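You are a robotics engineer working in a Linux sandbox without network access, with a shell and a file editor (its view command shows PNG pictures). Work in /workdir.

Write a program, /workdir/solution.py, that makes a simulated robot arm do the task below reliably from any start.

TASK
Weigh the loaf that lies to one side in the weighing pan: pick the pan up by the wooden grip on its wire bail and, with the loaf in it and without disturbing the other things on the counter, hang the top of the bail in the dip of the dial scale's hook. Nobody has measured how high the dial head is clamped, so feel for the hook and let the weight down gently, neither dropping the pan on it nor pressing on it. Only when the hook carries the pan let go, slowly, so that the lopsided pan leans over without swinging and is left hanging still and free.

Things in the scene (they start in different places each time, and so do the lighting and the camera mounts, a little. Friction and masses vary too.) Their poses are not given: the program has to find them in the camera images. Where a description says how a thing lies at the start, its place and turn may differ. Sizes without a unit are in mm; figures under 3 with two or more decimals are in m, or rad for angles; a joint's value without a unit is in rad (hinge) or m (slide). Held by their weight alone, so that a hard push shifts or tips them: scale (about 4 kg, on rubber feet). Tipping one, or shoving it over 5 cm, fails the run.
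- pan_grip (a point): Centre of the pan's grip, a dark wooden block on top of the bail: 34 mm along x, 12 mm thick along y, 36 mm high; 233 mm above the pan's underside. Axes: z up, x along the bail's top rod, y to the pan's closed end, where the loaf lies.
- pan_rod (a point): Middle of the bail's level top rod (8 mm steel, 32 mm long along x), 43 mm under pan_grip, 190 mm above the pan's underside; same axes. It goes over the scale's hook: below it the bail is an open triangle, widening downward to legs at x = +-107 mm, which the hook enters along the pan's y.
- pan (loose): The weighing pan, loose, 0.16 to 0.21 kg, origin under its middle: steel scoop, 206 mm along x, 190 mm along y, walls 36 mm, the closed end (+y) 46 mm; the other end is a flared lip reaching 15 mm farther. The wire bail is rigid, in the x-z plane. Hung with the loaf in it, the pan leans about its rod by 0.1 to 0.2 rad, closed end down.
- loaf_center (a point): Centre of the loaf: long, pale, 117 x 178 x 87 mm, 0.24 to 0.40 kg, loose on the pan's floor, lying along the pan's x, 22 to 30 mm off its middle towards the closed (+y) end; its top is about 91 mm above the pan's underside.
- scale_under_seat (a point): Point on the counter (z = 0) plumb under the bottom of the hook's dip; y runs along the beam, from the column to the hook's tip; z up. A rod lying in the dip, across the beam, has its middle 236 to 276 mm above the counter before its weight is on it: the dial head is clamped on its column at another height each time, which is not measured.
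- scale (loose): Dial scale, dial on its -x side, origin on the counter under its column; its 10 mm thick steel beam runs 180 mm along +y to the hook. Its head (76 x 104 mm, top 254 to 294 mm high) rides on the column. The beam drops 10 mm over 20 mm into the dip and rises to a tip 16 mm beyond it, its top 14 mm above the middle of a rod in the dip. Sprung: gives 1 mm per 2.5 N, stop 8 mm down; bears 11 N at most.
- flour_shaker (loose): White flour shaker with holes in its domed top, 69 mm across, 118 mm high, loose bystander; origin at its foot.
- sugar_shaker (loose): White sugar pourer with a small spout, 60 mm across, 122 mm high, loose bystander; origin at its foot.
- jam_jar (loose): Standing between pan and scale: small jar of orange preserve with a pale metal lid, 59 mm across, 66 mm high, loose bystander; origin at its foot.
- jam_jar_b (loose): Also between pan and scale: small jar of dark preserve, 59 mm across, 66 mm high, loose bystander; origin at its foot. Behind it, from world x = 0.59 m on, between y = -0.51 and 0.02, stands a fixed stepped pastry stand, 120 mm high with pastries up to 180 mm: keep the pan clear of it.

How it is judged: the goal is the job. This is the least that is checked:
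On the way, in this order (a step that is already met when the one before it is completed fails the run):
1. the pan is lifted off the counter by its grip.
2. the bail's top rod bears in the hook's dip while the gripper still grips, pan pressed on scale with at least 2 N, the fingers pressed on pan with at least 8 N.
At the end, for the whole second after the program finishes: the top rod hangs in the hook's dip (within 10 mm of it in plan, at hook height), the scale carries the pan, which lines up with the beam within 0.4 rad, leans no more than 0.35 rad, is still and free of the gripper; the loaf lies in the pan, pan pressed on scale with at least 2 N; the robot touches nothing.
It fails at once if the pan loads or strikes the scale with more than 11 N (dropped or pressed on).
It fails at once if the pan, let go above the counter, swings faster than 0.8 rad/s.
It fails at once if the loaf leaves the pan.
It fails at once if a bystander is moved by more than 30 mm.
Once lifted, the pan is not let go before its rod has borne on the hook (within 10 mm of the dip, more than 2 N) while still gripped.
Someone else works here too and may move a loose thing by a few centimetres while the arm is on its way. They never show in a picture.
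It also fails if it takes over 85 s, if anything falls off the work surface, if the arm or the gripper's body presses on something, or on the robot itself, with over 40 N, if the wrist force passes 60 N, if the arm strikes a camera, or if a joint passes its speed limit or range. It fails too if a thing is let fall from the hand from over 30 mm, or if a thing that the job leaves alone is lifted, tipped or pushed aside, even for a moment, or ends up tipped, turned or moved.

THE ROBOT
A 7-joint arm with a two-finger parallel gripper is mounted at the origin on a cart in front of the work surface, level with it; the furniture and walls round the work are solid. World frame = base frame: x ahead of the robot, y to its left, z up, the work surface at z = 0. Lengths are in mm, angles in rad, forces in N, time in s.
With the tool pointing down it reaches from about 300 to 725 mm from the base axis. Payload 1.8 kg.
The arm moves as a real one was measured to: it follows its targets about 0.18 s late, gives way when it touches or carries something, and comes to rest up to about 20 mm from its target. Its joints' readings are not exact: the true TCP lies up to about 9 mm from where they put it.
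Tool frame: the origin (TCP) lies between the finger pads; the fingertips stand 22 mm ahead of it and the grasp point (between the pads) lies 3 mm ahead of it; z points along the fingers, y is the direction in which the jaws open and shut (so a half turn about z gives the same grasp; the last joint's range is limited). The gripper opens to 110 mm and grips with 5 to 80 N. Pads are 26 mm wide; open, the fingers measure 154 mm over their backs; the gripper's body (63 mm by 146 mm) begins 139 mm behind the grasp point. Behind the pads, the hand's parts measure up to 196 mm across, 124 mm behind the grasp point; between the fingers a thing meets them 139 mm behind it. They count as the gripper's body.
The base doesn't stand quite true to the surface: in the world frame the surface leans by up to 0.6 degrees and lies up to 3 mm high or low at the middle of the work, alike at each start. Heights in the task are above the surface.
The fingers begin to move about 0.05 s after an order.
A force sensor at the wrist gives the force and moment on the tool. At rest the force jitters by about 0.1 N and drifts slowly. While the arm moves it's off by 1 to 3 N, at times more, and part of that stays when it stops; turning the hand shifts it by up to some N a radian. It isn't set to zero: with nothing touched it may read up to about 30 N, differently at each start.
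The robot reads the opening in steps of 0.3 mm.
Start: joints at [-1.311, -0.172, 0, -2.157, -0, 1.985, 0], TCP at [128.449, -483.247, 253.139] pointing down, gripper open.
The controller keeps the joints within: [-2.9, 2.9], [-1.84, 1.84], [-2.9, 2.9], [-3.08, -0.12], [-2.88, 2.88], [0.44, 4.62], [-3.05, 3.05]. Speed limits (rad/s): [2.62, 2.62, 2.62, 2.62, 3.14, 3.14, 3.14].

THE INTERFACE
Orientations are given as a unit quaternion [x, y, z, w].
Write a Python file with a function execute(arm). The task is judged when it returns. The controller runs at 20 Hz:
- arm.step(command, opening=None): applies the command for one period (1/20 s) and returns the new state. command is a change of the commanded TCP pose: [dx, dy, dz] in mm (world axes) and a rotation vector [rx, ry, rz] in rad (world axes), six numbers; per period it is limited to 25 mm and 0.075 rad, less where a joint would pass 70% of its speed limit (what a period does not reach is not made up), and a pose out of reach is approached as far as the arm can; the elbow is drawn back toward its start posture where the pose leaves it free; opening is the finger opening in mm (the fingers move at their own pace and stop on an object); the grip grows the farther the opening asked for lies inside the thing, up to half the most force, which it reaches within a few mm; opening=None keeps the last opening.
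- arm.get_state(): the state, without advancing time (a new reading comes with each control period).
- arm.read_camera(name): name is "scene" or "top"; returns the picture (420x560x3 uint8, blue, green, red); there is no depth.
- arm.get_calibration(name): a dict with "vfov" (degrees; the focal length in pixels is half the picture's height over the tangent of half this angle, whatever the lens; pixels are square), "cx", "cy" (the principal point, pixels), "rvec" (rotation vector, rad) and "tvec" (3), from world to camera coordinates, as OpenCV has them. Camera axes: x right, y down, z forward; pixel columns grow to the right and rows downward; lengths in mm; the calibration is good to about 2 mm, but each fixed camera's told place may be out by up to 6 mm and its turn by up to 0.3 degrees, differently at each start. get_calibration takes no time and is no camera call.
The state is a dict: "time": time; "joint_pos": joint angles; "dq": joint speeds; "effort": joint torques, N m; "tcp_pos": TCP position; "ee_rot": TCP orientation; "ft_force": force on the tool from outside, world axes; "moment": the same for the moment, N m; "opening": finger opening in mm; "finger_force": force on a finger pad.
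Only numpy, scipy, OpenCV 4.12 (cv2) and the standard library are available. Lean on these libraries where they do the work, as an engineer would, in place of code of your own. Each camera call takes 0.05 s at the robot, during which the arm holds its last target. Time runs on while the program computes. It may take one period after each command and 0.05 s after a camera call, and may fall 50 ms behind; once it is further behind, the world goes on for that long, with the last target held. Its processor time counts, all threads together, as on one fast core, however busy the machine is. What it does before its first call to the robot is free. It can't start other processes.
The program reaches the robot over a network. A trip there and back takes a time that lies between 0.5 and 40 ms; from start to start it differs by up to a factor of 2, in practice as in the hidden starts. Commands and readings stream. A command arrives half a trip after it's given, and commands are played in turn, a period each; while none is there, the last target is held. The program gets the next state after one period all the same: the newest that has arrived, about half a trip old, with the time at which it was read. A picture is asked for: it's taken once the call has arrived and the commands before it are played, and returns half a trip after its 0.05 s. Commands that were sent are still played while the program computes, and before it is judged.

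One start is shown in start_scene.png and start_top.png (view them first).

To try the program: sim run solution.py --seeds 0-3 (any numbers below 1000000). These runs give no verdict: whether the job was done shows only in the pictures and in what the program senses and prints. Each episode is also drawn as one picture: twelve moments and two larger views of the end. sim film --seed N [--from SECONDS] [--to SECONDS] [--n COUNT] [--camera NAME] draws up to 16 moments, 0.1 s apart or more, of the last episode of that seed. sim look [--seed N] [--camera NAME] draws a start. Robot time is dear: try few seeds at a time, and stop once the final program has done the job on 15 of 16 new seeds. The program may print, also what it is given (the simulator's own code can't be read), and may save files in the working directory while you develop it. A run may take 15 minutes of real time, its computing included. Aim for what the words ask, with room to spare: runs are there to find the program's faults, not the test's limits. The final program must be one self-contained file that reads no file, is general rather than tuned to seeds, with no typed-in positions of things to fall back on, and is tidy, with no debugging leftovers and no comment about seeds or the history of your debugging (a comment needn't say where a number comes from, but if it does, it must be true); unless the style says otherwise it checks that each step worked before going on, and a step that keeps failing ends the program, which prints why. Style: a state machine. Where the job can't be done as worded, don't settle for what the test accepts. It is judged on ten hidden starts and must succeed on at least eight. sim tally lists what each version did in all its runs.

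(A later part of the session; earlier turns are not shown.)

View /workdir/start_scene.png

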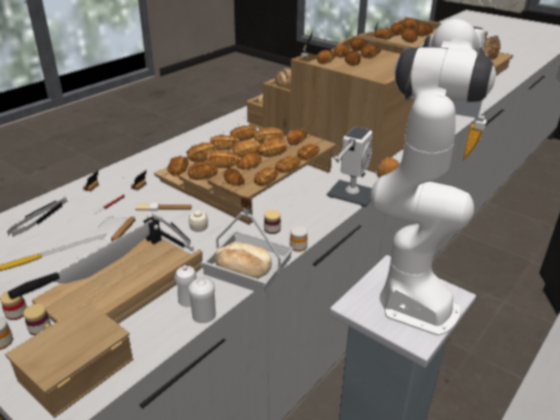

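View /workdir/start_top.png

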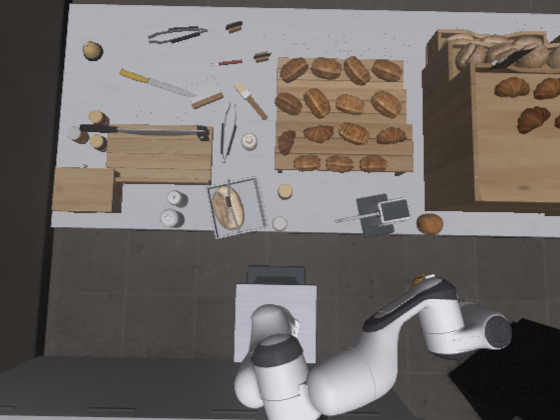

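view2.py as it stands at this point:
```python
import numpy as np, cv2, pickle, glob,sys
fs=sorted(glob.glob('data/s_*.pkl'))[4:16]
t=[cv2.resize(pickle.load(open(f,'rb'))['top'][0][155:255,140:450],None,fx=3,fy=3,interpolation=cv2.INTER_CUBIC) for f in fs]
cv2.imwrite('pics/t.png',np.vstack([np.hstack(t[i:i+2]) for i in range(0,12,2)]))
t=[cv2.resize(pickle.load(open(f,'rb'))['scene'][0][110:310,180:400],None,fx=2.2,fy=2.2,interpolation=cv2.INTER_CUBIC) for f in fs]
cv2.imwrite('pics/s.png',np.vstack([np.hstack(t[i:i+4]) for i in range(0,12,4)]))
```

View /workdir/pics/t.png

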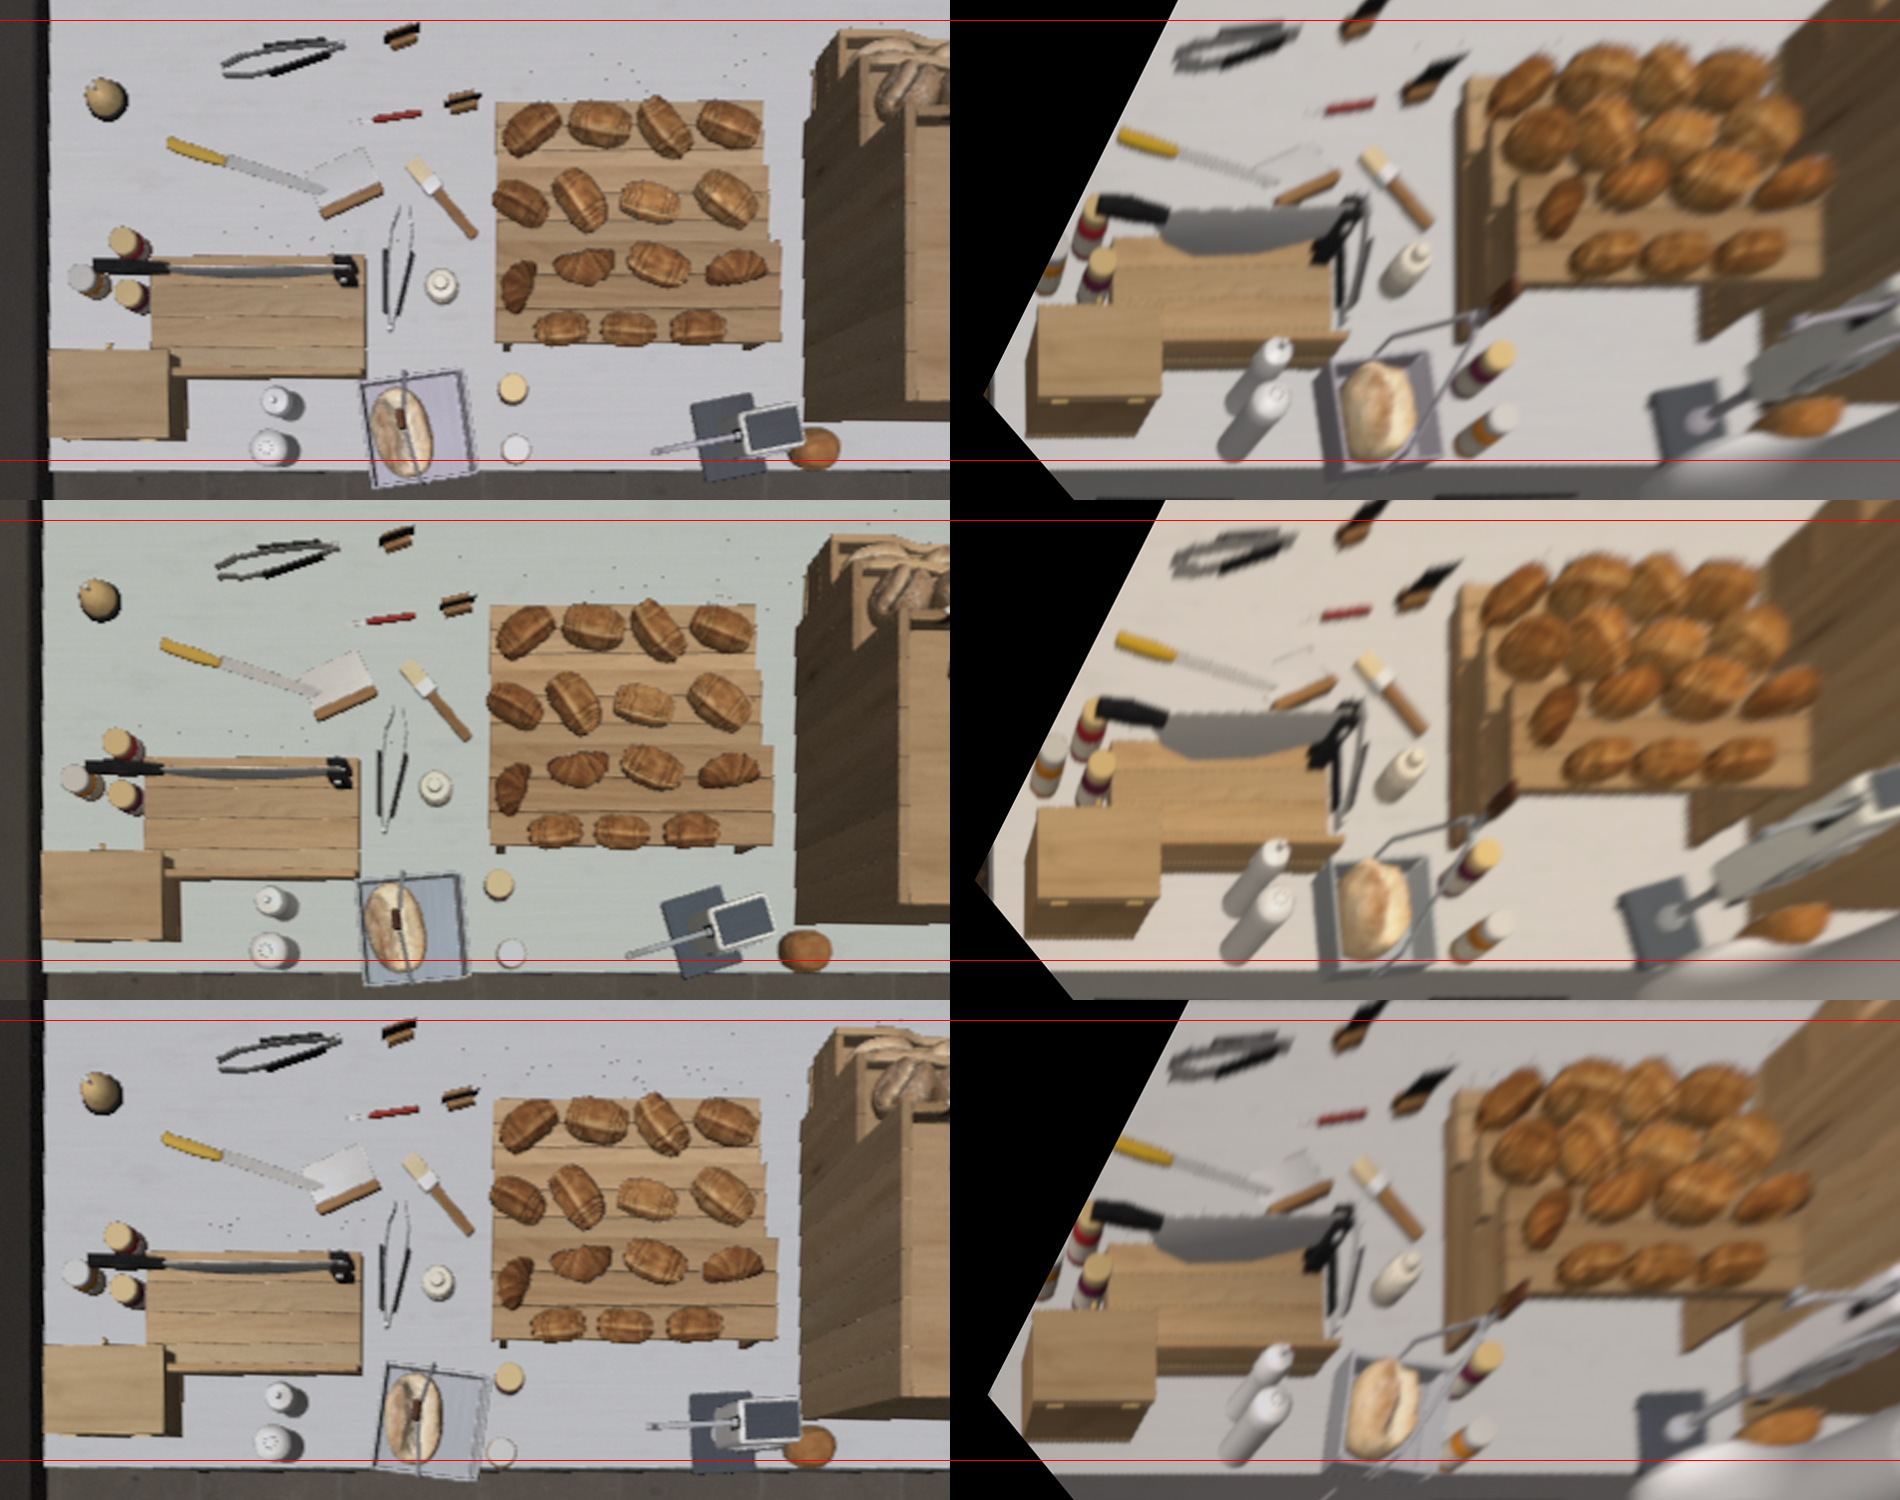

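```bash
cd /workdir; cat > v0.py <<'E'
import numpy as np, cv2, pickle, glob,sys
from scipy.ndimage import map_coordinates
from scipy.optimize import minimize
fs=sorted(glob.glob('data/s_*.pkl'))
class Cam:
    def __init__(s,c):
        s.R=cv2.Rodrigues(c['rvec'])[0];s.t=c['tvec'];s.f=210/np.tan(np.radians(c['vfov']/2));s.c=np.array([c['cx'],c['cy']]);s.o=-s.R.T@s.t
    def pr(s,P):
        q=P@s.R.T+s.t; return s.f*q[...,:2]/q[...,2:]+s.c
    def bp(s,uv,z):
        d=s.R.T@np.r_[(uv-s.c)/s.f,1]; return s.o+d*(z-s.o[2])/d[2]
def rz(a): return np.array([[np.cos(a),-np.sin(a),0],[np.sin(a),np.cos(a),0],[0,0,1]])
def samp(g,uv): return map_coordinates(g,[uv[...,1],uv[...,0]],order=1,mode='nearest')
def rectpts(w,l,n=12,f=.8):
    t=np.linspace(-f,f,n);o=np.ones(n);z=0*o
    P=np.vstack([np.c_[w/2*o,t*l/2,z],np.c_[-w/2*o,t*l/2,z],np.c_[t*w/2,l/2*o,z],np.c_[t*w/2,-l/2*o,z]])
    N=np.repeat([[1,0,0],[-1,0,0],[0,1,0],[0,-1,0]],n,0);return P,N
def patch(cam,im,o,R,a,b,xs,ys):
    X,Y=np.meshgrid(xs,ys);P=o+(X[...,None]*a+Y[...,None]*b)@R.T
    uv=cam.pr(P).astype('f4');return cv2.remap(im,uv[...,0],uv[...,1],cv2.INTER_CUBIC).astype(float)
A=[];B=[];C=[];D=[];E=[]
ex,ey,ez=np.eye(3)
for f in fs:
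    d=pickle.load(open(f,'rb'));T=Cam(d['top_cal']);S=Cam(d['scene_cal'])
    g=cv2.GaussianBlur(d['top'][0][...,1].astype('f4'),(0,0),.6);gs=d['scene'][0][...,1].astype('f4')
    def sc(cam,g,o,yaw,w,l,e=2.5):
        P,N=rectpts(w,l);R=rz(yaw);o=np.asarray(o)[...,None,:]
        return np.tanh((samp(g,cam.pr((P+e*N)@R.T+o))-samp(g,cam.pr((P-e*N)@R.T+o)))/80).mean(-1)
    G=np.stack(np.meshgrid(np.arange(380,520,3.),np.arange(-480,-320,3.),[274.]),-1).reshape(-1,3)
    best=max(((s.max(),G[s.argmax()],y) for y in np.arange(-.2,.5,.05) for s in [sc(T,g,G,y,64,92,3)]),key=lambda a:a[0])
    r=minimize(lambda p:-sc(T,g,[p[0],p[1],274],p[2]/100,p[3],p[4]),[*best[1][:2],best[2]*100,64,92],method='Powell')
    yaw=r.x[2]/100;uv=T.pr(np.r_[r.x[:2],274])
    # plate in scene
    G=np.stack(np.meshgrid(np.arange(-30,30,2.),np.arange(-60,60,2.),[274.]),-1).reshape(-1,3)+np.r_[r.x[:2],0]
    s=sc(S,gs,G,yaw,62,90,5);us=S.pr(G[s.argmax()])
    z=min(np.arange(230,320),key=lambda z:np.linalg.norm(S.pr(T.bp(uv,z))-us));o=T.bp(uv,z)
    k=(T.o[2]-z)/(T.o[2]-274)
    print(round(-r.fun,2),o.round(1),round(yaw,3),(r.x[3:]*k).round(1),s.max().round(2),(S.pr(o)-us).round(1))
    R=rz(yaw);xs=np.arange(-120,120,.5);ys=np.arange(-120,230,.5)
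    A.append(patch(T,d['top'][0],o-18*ez,R,ey,ex,ys,xs));B.append(patch(T,d['top'][0],o*[1,1,0]+12*ez,R,ey,ex,ys,xs))
    os_=S.bp(us,z)
    C.append(patch(S,d['scene'][0],os_,R,ey,-ez,ys,xs+80));D.append(patch(S,d['scene'][0],os_*[1,1,0]+12*ez,R,ey,ex,ys,xs))
def grid(L,y0=-120):
    m=np.mean(L,0).clip(0,255).astype('u1')
    for v in range(-100,230,20):
        for w in range(-100,200,20): cv2.circle(m,((v+120)*2,(w-y0)*2),1,(0,0,255) if v and w else (0,255,0),-1)
    return m
cv2.imwrite('pics/t.png',np.vstack([np.hstack([grid(A),grid(B)]),np.hstack([grid(C,-40),grid(D)])]))
E
python3 v0.py
```

View /workdir/pics/t.png

```text
0.54 [ 440.4 -357.3  288. ] 0.219 [ 60.1 103.4] 0.25 [-15.1   0. ]
0.71 [ 434.7 -396.4  258. ] 0.289 [58.3 86.2] 0.24 [ 1.8 -0. ]
0.62 [ 433.6 -442.3  267. ] 0.045 [59.6 87. ] 0.39 [-0.1 -0.1]
0.7 [ 432.  -415.6  262. ] 0.297 [59.  88.9] 0.31 [-2.9  0.2]
0.67 [ 460. -428.  290.] 0.045 [59.2 86. ] 0.29 [-1.7  0.1]
0.66 [ 462.  -416.6  289. ] 0.042 [58.6 86.3] 0.26 [0.6 0.1]
0.56 [ 439.8 -444.8  270. ] 0.13 [60.3 88. ] 0.06 [ 2.2 -0.1]
0.74 [ 470.2 -377.3  267. ] 0.105 [58. 86.] 0.3 [ 2. -0.]
0.36 [ 419.6 -358.3  271. ] 0.059 [64.5 82.9] 0.12 [ 4.5 -0. ]
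0.67 [ 484.9 -369.9  265. ] 0.207 [58.2 87.4] 0.36 [ 1.4 -0. ]
0.68 [ 428.9 -391.1  300. ] 0.248 [58.6 87. ] 0.32 [-0.1  0. ]
0.67 [ 452.4 -369.2  256. ] 0.039 [58.9 87.4] 0.29 [-1.  -0.1]
0.39 [ 400.6 -363.8  304. ] 0.079 [ 60.9 101.8] 0.16 [-1.8 -0. ]
0.68 [ 448.7 -402.7  260. ] 0.097 [58.9 87.3] 0.26 [ 1.1 -0.1]
0.69 [ 500.3 -367.3  275. ] 0.031 [59.3 87.1] 0.31 [-2.4 -0.2]
0.69 [ 424.8 -384.5  279. ] 0.07 [58. 86.] 0.31 [-1.  -0.1]
```

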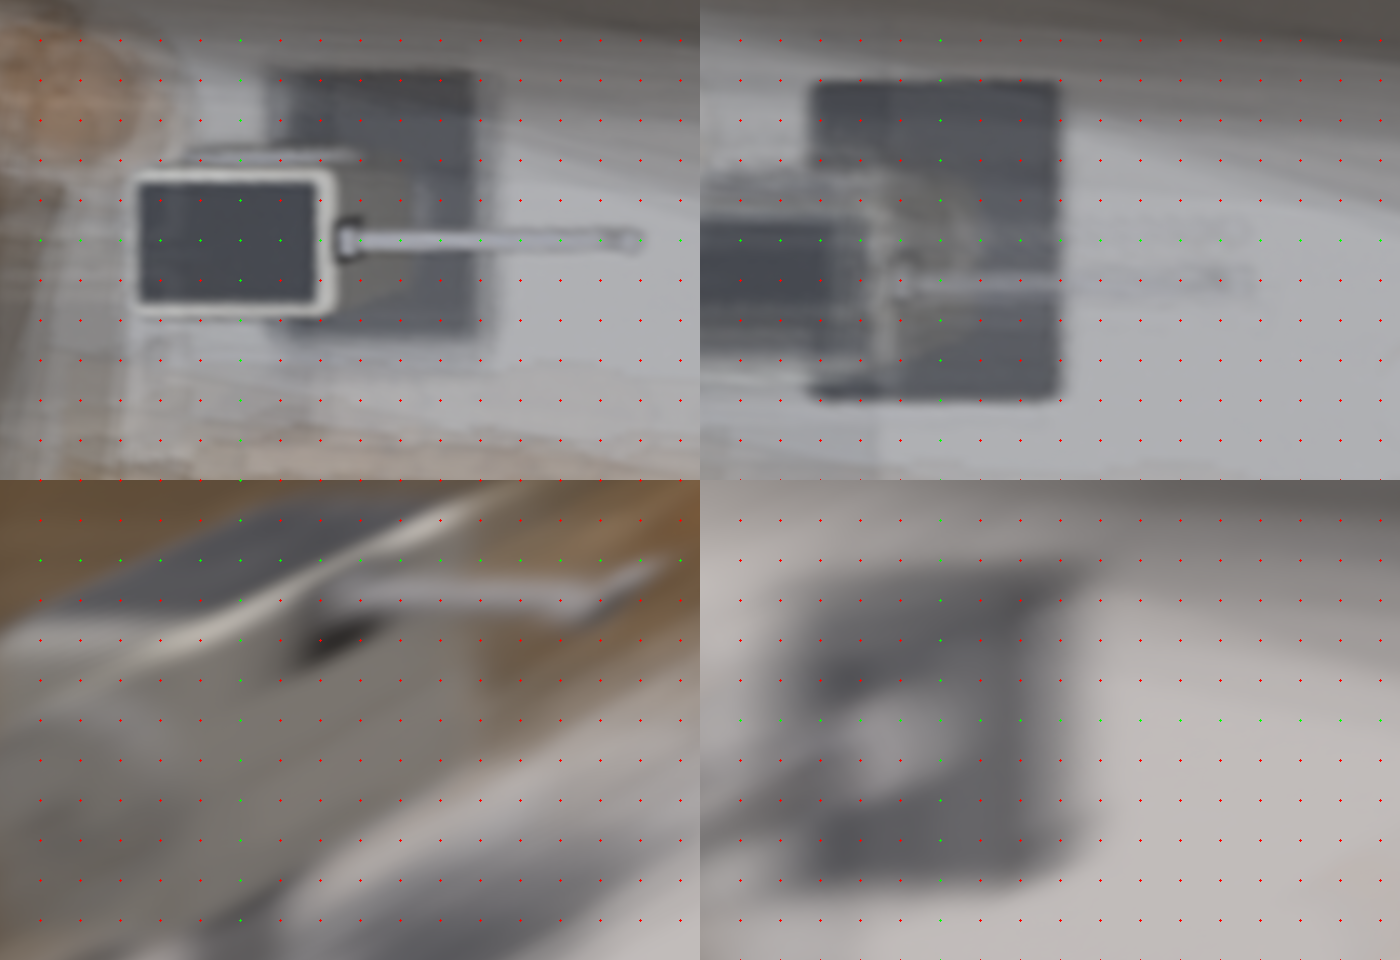

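```bash
cd /workdir; cat > vis.py <<'E'
import cv2
import numpy as np
from scipy.ndimage import map_coordinates
from scipy.optimize import minimize
from scipy.spatial.transform import Rotation

cv2.setNumThreads(1)
EX, EY, EZ = np.eye(3)

def turn(yaw):
    c, s = np.cos(yaw), np.sin(yaw)
    return np.array([[c, -s, 0], [s, c, 0], [0, 0, 1]])

class View:
    def __init__(self, image, calibration):
        self.rot = cv2.Rodrigues(np.asarray(calibration["rvec"], float))[0]
        self.eye = -self.rot.T @ np.asarray(calibration["tvec"], float)
        self.focal = image.shape[0] / 2 / np.tan(np.radians(calibration["vfov"]) / 2)
        self.centre = np.array([calibration["cx"], calibration["cy"]])
        self.image = image
        blue, green, red = cv2.split(cv2.GaussianBlur(image.astype(np.float32), (0, 0), 0.6))
        self.layers = {"light": np.log(green + 20), "blue": np.log(blue + 20), "warm": 2 * (red - blue) / (red + blue + 20)}
    def project(self, points):
        local = (points - self.eye) @ self.rot.T
        return self.focal * local[..., :2] / local[..., 2:] + self.centre
    def sample(self, layer, points):
        uv = self.project(points)
        return map_coordinates(self.layers[layer], [uv[..., 1], uv[..., 0]], order=1, mode="nearest")

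def edge(a, b, across, n, layer="light"):
    """brighter on the side that across points to"""
    p = np.linspace(a, b, n)
    return [(layer, p + across, p - across)]
def ridge(a, b, across, n, layer="light"):
    p = np.linspace(a, b, n)
    return [(layer, p, p + across), (layer, p, p - across)]
def groove(a,b,across,n,layer="light"):
    return [(l,q,p) for l,p,q in ridge(a,b,across,n,layer)]
def dark_box(w, l, z, gap, n):
    x, y = w / 2, l / 2
    return [pr for s in (-1, 1) for pr in edge([s*x, -.75*y, z], [s*x, .75*y, z], s*gap*EX, n) + edge([-.7*x, s*y, z], [.7*x, s*y, z], s*gap*EY, n)]
class Model:
    def __init__(self, probes):
        self.groups = {}
        for layer in sorted({p[0] for p in probes}):
            self.groups[layer] = np.concatenate([np.stack(p[1:]) for p in probes if p[0] == layer], axis=1)
        self.count = sum(g.shape[1] for g in self.groups.values())
    def score(self, view, origin, rot):
        total = 0
        for layer, pts in self.groups.items():
            v = view.sample(layer, pts @ rot.T + np.asarray(origin)[..., None, None, :])
            total = total + np.tanh((v[..., 0, :] - v[..., 1, :]) / 0.6).sum(-1)
        return total / self.count
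def refine(score, start, step):
    start, step = np.asarray(start, float), np.asarray(step, float)
    n = len(start)
    r = minimize(lambda u: -score(start + u * step), np.zeros(n), method="Nelder-Mead",
                 options=dict(initial_simplex=np.vstack([np.zeros(n), np.eye(n)]), xatol=0.03, fatol=1e-4, maxfev=120*n))
    return start + r.x * step, -r.fun
def grid(xs, ys, z):
    return np.stack(np.meshgrid(xs, ys, [z], indexing="ij"), -1)[:, :, 0]

HEAD_TOP = Model(dark_box(60, 88, 0, 3, 8) + ridge([0, 62, -18], [0, 158, -18], 5.5*EX, 14) + ridge([0, 180, -25], [0, 194, -10], 5.5*EX, 3))
def head_scene(dz=0):
  return Model(dark_box(60, 88, 0, 5, 6) + ridge([0, 75, -18+dz], [0, 160, -18+dz], 11*EZ, 8, "blue")+ ridge([0, 180, -27+dz], [0, 194, -11+dz], np.array([8,0,0]), 4, "blue"))
HEAD_SCENE = head_scene()
def base_top(w=80,l=62,z=20):
  return Model([p for s in (-1,1) for p in edge([s*w,-40,z],[s*w,50,z],s*3*EX,8)+edge([s*35,l,z],[s*72,l,z],3*EY,6)])
def base_scene(w=80,l=62,z=20,z0=5):
  return Model(edge([w,-50,z],[w,50,z],5*EX,8)+edge([-70,l,z0],[70,l,z0],6*EY,10)+edge([35,-l,z],[72,-l,z],-6*EY,5)+edge([-w,-40,z0],[-w,50,z0],-5*EX,5))
BASE_SCENE=base_scene()
def oval(n=20):
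    a = np.linspace(0, 2*np.pi, n, endpoint=False)
    ring = np.c_[np.cos(a), np.sin(a), 0*a]
    return [("warm", ring*[78,46,0]+[0,26,55], ring*[100,72,0]+[0,26,45])]
PAN_TOP = Model(dark_box(34, 12, 248, 3, 5) + oval() + [p for s in (-1,1) for p in groove([s*30,0,176],[s*70,0,130],7*EY,10,"warm")])

def find_pan(top):
    pts = grid(np.arange(330, 700, 3.), np.arange(-650, 650, 3.), 245.)
    light, warm = top.sample("light", pts), top.sample("warm", pts)
    spot = (cv2.blur(light, (17, 17)) - cv2.blur(light, (4, 4))) * (cv2.erode(cv2.blur(warm, (5, 5)), np.ones((13, 13))) > 0.1)
    best = []
    for _ in range(4):
        i, j = np.unravel_index(spot.argmax(), spot.shape)
        cv2.circle(spot, (int(j), int(i)), 12, 0, -1)
        near = grid(np.arange(-9, 10, 3.), np.arange(-6, 7, 3.), 0.).reshape(-1, 3) + pts[i, j] * [1, 1, 0]
        for yaw in np.arange(-np.pi, np.pi, 0.15):
            s = PAN_TOP.score(top, near, turn(yaw))
            best.append((s.max(), *near[s.argmax(), :2], yaw))
    return refine(lambda p: PAN_TOP.score(top, [p[0], p[1], 0], turn(p[2])), max(best)[1:], [2, 2, .05])

def find_head(top):
    pts = grid(np.arange(330, 700, 3.), np.arange(-650, 650, 3.), 274.)
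    light = top.sample("light", pts)
    off = grid(np.arange(-66, 67, 3.), np.arange(-66, 67, 3.), 0.)
    best = []
    for yaw in np.arange(-np.pi/2, np.pi/2, 0.13):
        u = np.abs(off @ turn(yaw))
        plate = (u[..., 0] < 29) & (u[..., 1] < 43)
        rim = (u[..., 0] < 37) & (u[..., 1] < 51) & ~plate
        m = cv2.filter2D(light, -1, (rim / rim.sum() - plate / plate.sum()).astype(np.float32))
        near = grid(np.arange(-6, 7, 2.), np.arange(-6, 7, 2.), 0.).reshape(-1, 3) + pts[np.unravel_index(m.argmax(), m.shape)]
        for a in (yaw, yaw + np.pi):
            s = HEAD_TOP.score(top, near, turn(a))
            best.append((s.max(), *near[s.argmax(), :2], a))
    return refine(lambda p: HEAD_TOP.score(top, [p[0], p[1], 274], turn(p[2])), max(best)[1:], [2, 2, .03])

def find_scale(top, scene):
    (x, y, yaw), q = find_head(top)
    ray = lambda z: top.eye + (np.array([x, y, 274]) - top.eye) * (z - top.eye[2]) / (274 - top.eye[2])
    R = turn(yaw)
    cands = np.array([ray(z) * [1, 1, 0] + [dx, dy, z] for z in np.arange(250, 300, 4.) for dx in np.arange(-20, 21, 4.) for dy in np.arange(-24, 25, 6.)])
    sc = lambda p: 2*HEAD_SCENE.score(scene, p, R) + BASE_SCENE.score(scene, p * [1, 1, 0], R)
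    ps, qs = refine(sc, cands[sc(cands).argmax()], [2, 3, 2])
    z = ps[2]
    p, q = refine(lambda p: HEAD_TOP.score(top, [p[0], p[1], z], turn(p[2])), [*ray(z)[:2], yaw], [1, 1, .01])
    return np.array([p[0], p[1], z]), p[2], q, ps, qs/3
E
cat > tv.py <<'E'
from vis import *
import pickle,glob,time
fs=sorted(glob.glob('data/s_*.pkl'));out=[]
def draw(v,models,box,k):
    x0,y0,w,h=box
    im=cv2.resize(v.image[y0:y0+h,x0:x0+w],None,fx=k,fy=k,interpolation=cv2.INTER_CUBIC)
    for m,o,R in models:
        for g in m.groups.values():
            for i,c in enumerate([(0,255,0),(0,0,255)]):
                for uv in v.project(g[i]@R.T+o): cv2.circle(im,tuple(((uv-[x0,y0]+.5)*k-.5).round().astype(int)),1,c,-1)
    return im
D=[]
for f in fs:
    d=pickle.load(open(f,'rb'));t=time.process_time();T=View(d['top'][0],d['top_cal']);S=View(d['scene'][0],d['scene_cal'])
    p,q=find_pan(T);t1=time.process_time();o,yaw,q2,ps,qs=find_scale(T,S)
    print(p.round(2),round(q,2),'|',o.round(1),round(yaw,3),round(q2,2),(ps-o).round(1),round(qs,2),round(t1-t,2),round(time.process_time()-t1,2))
    D.append((T,S,p,o,yaw,ps))
    R=turn(yaw)
    a=draw(T,[(PAN_TOP,[p[0],p[1],0],turn(p[2])),(HEAD_TOP,o,R),(base_top(),o*[1,1,0],R)],(185,155,250,100),5)
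    b=draw(S,[(HEAD_SCENE,ps,R),(BASE_SCENE,ps*[1,1,0],R)],(305,115,100,100),5)
    out.append(np.hstack([a,b]))
cv2.imwrite('pics/t.png',np.vstack(out[:4]))
pickle.dump(D,open('fit.pkl','wb'))
E
python3 tv.py
```

View /workdir/pics/t.png

```text
[4.3864e+02 1.6785e+02 1.5000e-01] 0.37 | [703.  586.7 269. ] -0.095 0.21 [-33.5  21.4   0. ] 0.08 0.35 0.47
[4.3900e+02 1.7708e+02 8.0000e-02] 0.44 | [ 435.1 -398.4  253.1] 0.291 0.42 [ 8.4 -5.6  0. ] 0.26 0.35 0.47
[ 4.5210e+02  1.4309e+02 -1.4000e-01] 0.4 | [700.8 586.9 292.6] 3.069 0.25 [26.  29.6  0. ] 0.13 0.34 0.47
[ 4.3635e+02  1.8978e+02 -4.0000e-02] 0.4 | [698.6 573.8 305.5] -0.061 0.2 [ 8.1 19.2  0. ] 0.09 0.34 0.47
[4.3207e+02 1.9257e+02 2.3000e-01] 0.4 | [691.4 575.3 302.1] -0.068 0.21 [19.7 18.4  0. ] 0.09 0.34 0.46
[4.3431e+02 2.1107e+02 2.2000e-01] 0.43 | [694.  576.3 294.8] -0.086 0.2 [17.6 -7.8  0. ] 0.06 0.35 0.46
[626.2  601.39   2.39] 0.22 | [ 437.  -435.1  296.1] 0.133 0.43 [15.7 -8.8  0. ] 0.32 0.34 0.46
[ 4.3932e+02  1.6478e+02 -2.7000e-01] 0.38 | [ 470.6 -377.6  265.5] 3.28 0.35 [10.   2.2  0. ] 0.18 0.36 0.44
[ 4.3278e+02  1.9762e+02 -5.0000e-02] 0.39 | [709.3 600.9 251.3] -0.105 0.2 [-17.5  28.3   0. ] 0.06 0.33 0.46
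[4.3116e+02 2.0517e+02 1.7000e-01] 0.41 | [ 484.5 -369.4  267.2] 3.334 0.33 [3.6 6.6 0. ] 0.23 0.34 0.45
[ 4.3818e+02  1.6466e+02 -2.4000e-01] 0.4 | [ 429.7 -394.8  290.9] 0.255 0.51 [ 11.8 -20.4   0. ] 0.32 0.33 0.43
[ 4.5833e+02  1.3697e+02 -7.0000e-02] 0.43 | [702.5 585.4 285.7] -0.093 0.2 [ 11.2 -11.7   0. ] 0.07 0.33 0.47
[4.6045e+02 1.9069e+02 2.5000e-01] 0.36 | [ 459.7 -450.8  257.4] 0.093 0.43 [ -4.1 -18.9   0. ] 0.33 0.33 0.46
[4.3025e+02 1.5473e+02 3.0000e-01] 0.41 | [ 449.4 -404.3  256.1] 0.106 0.45 [ 7.2 -5.4  0. ] 0.31 0.35 0.46
[ 678.1  -338.32   -3.03] 0.18 | [ 500.6 -367.8  274.2] 0.03 0.47 [-6.3 -6.6  0. ] 0.34 0.34 0.42
[4.3499e+02 1.9712e+02 2.3000e-01] 0.4 | [697.  579.  292.2] -0.1 0.21 [19.1 -9.8  0. ] 0.06 0.34 0.47
```

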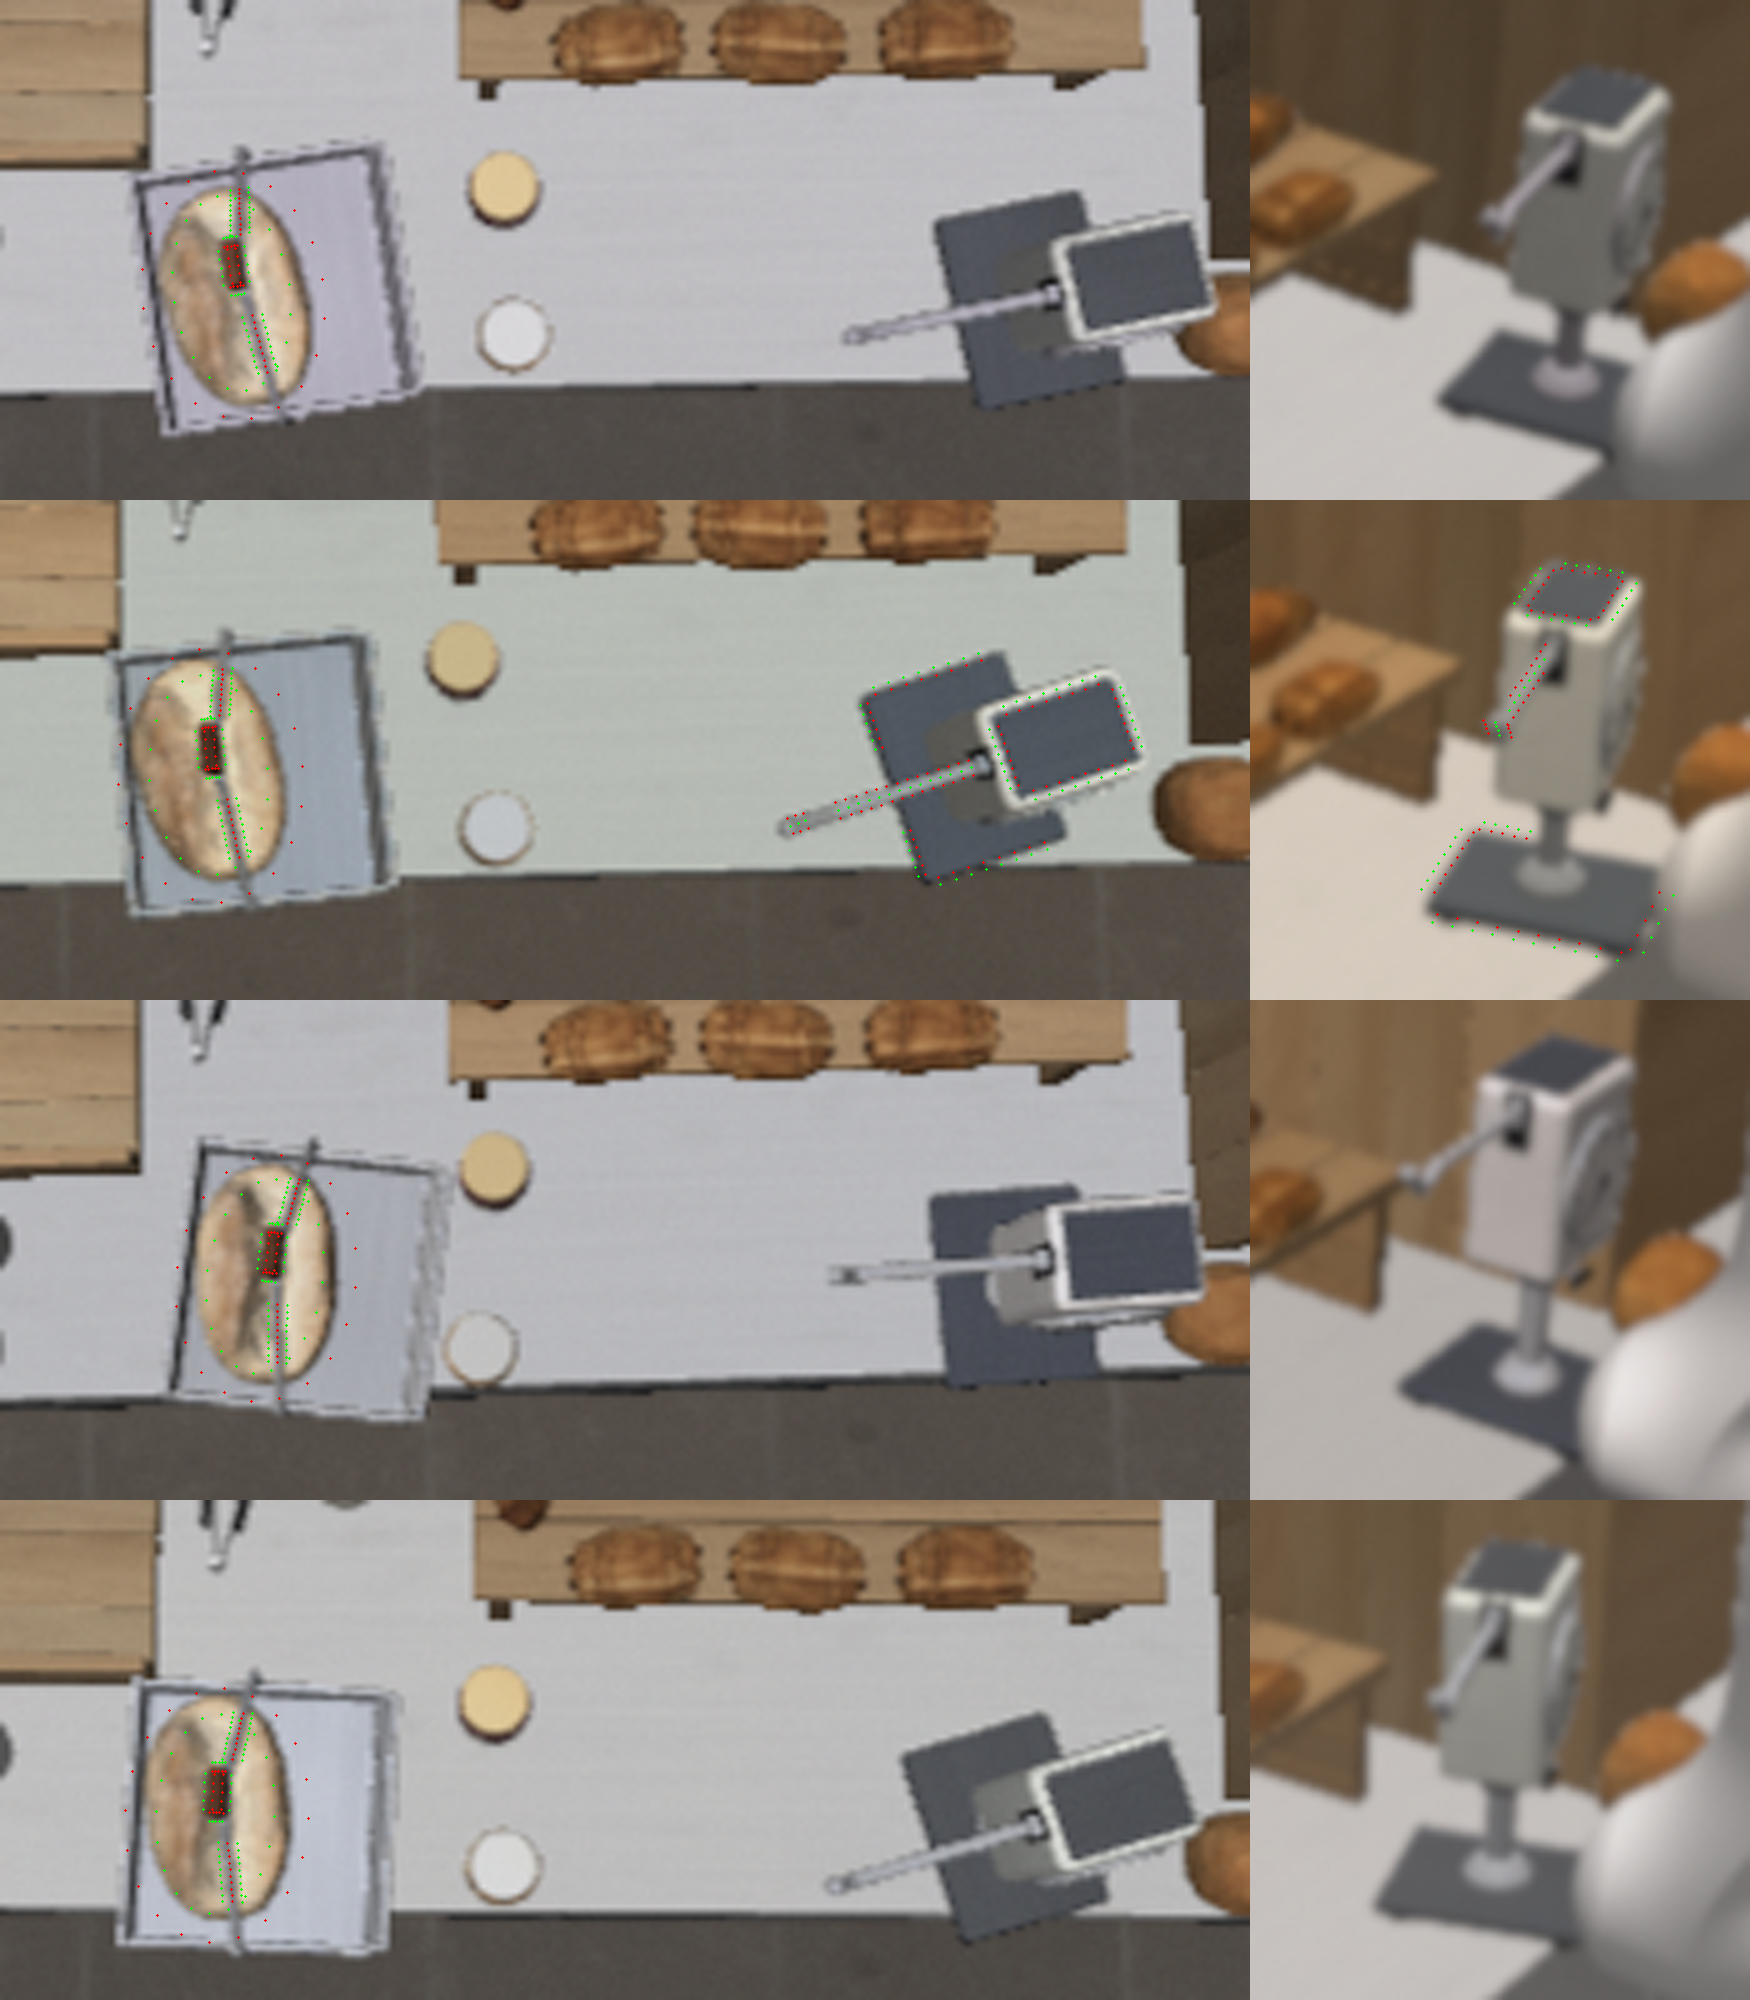

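```bash
cd /workdir; python3 - <<'E'
s=open('vis.py').read()
a=s.index('def find_pan');b=s.index('def find_scale')
s=s[:a]+'''def disc(size):
    return cv2.getStructuringElement(cv2.MORPH_ELLIPSE, (size, size))

def search(top, model, z, origin_z, salience, spread):
    pts = grid(np.arange(300, 726, 3.), np.arange(-725, 726, 3.), z)
    heat = salience(top.sample("light", pts), top.sample("warm", pts))
    heat[np.hypot(pts[..., 0], pts[..., 1]) > 760] = -np.inf
    found = []
    for _ in range(3):
        i, j = np.unravel_index(heat.argmax(), heat.shape)
        cv2.circle(heat, (int(j), int(i)), 15, -np.inf, -1)
        steps = np.arange(-spread, spread + 1, 3.)
        near = grid(pts[i, j, 0] + steps, pts[i, j, 1] + steps, origin_z).reshape(-1, 3)
        for yaw in np.arange(-np.pi, np.pi, 0.08):
            s = model.score(top, near, turn(yaw))
            found.append((s.max(), *near[s.argmax(), :2], yaw))
    return max((refine(lambda p: model.score(top, [p[0], p[1], origin_z], turn(p[2])), f[1:], [2, 2, .03]) for f in sorted(found)[-2:]), key=lambda r: r[1])

def find_pan(top):
    def dark_on_pale(light, warm):
        hollow = cv2.erode(cv2.morphologyEx(light, cv2.MORPH_BLACKHAT, disc(9)), disc(3))
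        return cv2.blur(hollow * np.clip(warm, 0, 0.5), (7, 7)) * (cv2.blur(light, (21, 21)) > np.percentile(light, 50) - 0.3)
    return search(top, PAN_TOP, 245., 0., dark_on_pale, 6)

def find_head(top):
    def grey_plate(light, warm):
        hollow = cv2.morphologyEx(light, cv2.MORPH_BLACKHAT, disc(27)) - np.clip(warm, 0, None)
        return cv2.blur(cv2.erode(hollow, disc(15)), (9, 9))
    return search(top, HEAD_TOP, 274., 274., grey_plate, 9)

'''+s[b:]
open('vis.py','w').write(s)
E
sed -i '2a np.set_printoptions(suppress=True,linewidth=150)' tv.py; python3 tv.py
cat > shape.py <<'E'
from vis import *
import pickle
D=pickle.load(open('fit.pkl','rb'))
ex,ey,ez=np.eye(3)
def patch(v,o,R,a,b,xs,ys):
    X,Y=np.meshgrid(xs,ys);P=o+(X[...,None]*a+Y[...,None]*b)@R.T
    uv=v.project(P).astype('f4');return cv2.remap(v.image,uv[...,0],uv[...,1],cv2.INTER_CUBIC).astype(float)
xs=np.arange(-120,120,.4);ys=np.arange(-120,230,.4)
L=[[],[],[],[]]
for T,S,p,o,yaw,ps in D:
    R=turn(yaw)
    L[0].append(patch(T,o-18*ez,R,ey,ex,ys,xs));L[1].append(patch(T,o*[1,1,0]+20*ez,R,ey,ex,ys,xs))
    L[2].append(patch(S,ps,R,ey,-ez,ys,xs));L[3].append(patch(S,ps*[1,1,0]+20*ez,R,ey,ex,ys,xs))
def g(L):
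    m=np.mean(L,0).clip(0,255).astype('u1')
    for v in range(-100,230,20):
        for w in range(-100,200,20): cv2.circle(m,(int((v+120)*2.5),int((w+120)*2.5)),1,(0,0,255) if v and w else (0,255,0),-1)
    return m
cv2.imwrite('pics/t.png',np.vstack([np.hstack([g(L[0]),g(L[1])]),np.hstack([g(L[2]),g(L[3])])]))
E
python3 shape.py
```

View /workdir/pics/t.png

```text
[438.61 167.85   0.15] 0.37 | [ 425.2 -452.   248.2] -3.076 0.43 [ 21.5 -23.5   0. ] 0.1 0.42 0.59
[438.94 177.1    0.08] 0.44 | [ 435.1 -398.4  253.1] 0.29 0.42 [ 8.4 -5.6  0. ] 0.26 0.45 0.58
[452.09 143.1   -0.14] 0.4 | [ 432.8 -441.7  269.2] 3.133 0.5 [-1.   3.4  0. ] 0.17 0.4 0.54
[436.36 189.78  -0.04] 0.4 | [ 431.5 -413.8  267.6] 0.296 0.44 [-12.9  -0.4   0. ] 0.25 0.41 0.6
[432.07 192.6    0.23] 0.4 | [ 459.7 -427.3  291.9] 0.047 0.47 [-4.  -6.2  0. ] 0.3 0.37 0.56
[434.29 211.07   0.22] 0.43 | [ 463.3 -420.7  278.4] 0.031 0.45 [ 12.4 -21.    0. ] 0.31 0.37 0.59
[442.06 192.29   0.12] 0.35 | [ 437.  -435.1  296.1] 0.133 0.43 [15.6 -8.7  0. ] 0.32 0.42 0.57
[439.36 164.79  -0.27] 0.38 | [ 471.9 -381.3  255.8] 0.103 0.46 [ 15.9 -15.9   0. ] 0.35 0.42 0.55
[432.79 197.65  -0.05] 0.39 | [ 483.7 -446.7  274.3] 0.059 0.37 [  4.1 -12.1   0. ] 0.28 0.38 0.57
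[431.18 205.17   0.17] 0.41 | [ 486.  -372.   259.1] 0.193 0.47 [10.5 -5.4  0. ] 0.31 0.4 0.6
[438.2  164.63  -0.24] 0.4 | [ 429.6 -394.8  290.9] 0.254 0.51 [ 11.8 -20.3   0. ] 0.32 0.43 0.57
[458.39 136.95  -0.07] 0.43 | [ 452.6 -369.1  256.4] 0.03 0.47 [-4.1 -0.3  0. ] 0.34 0.38 0.61
[460.45 190.67   0.25] 0.36 | [ 459.7 -450.7  257.4] 0.093 0.43 [ -4.1 -18.9   0. ] 0.33 0.39 0.59
[430.21 154.79   0.3 ] 0.41 | [ 449.3 -404.3  256.1] 0.106 0.45 [ 7.3 -5.2  0. ] 0.31 0.4 0.56
[434.25 201.4   -0.03] 0.37 | [ 500.6 -367.8  274.2] 0.03 0.47 [-6.3 -6.5  0. ] 0.34 0.39 0.53
[434.99 197.16   0.23] 0.4 | [ 426.2 -391.5  258.4] -3.144 0.49 [ 17.9 -36.1   0. ] 0.15 0.37 0.54
```

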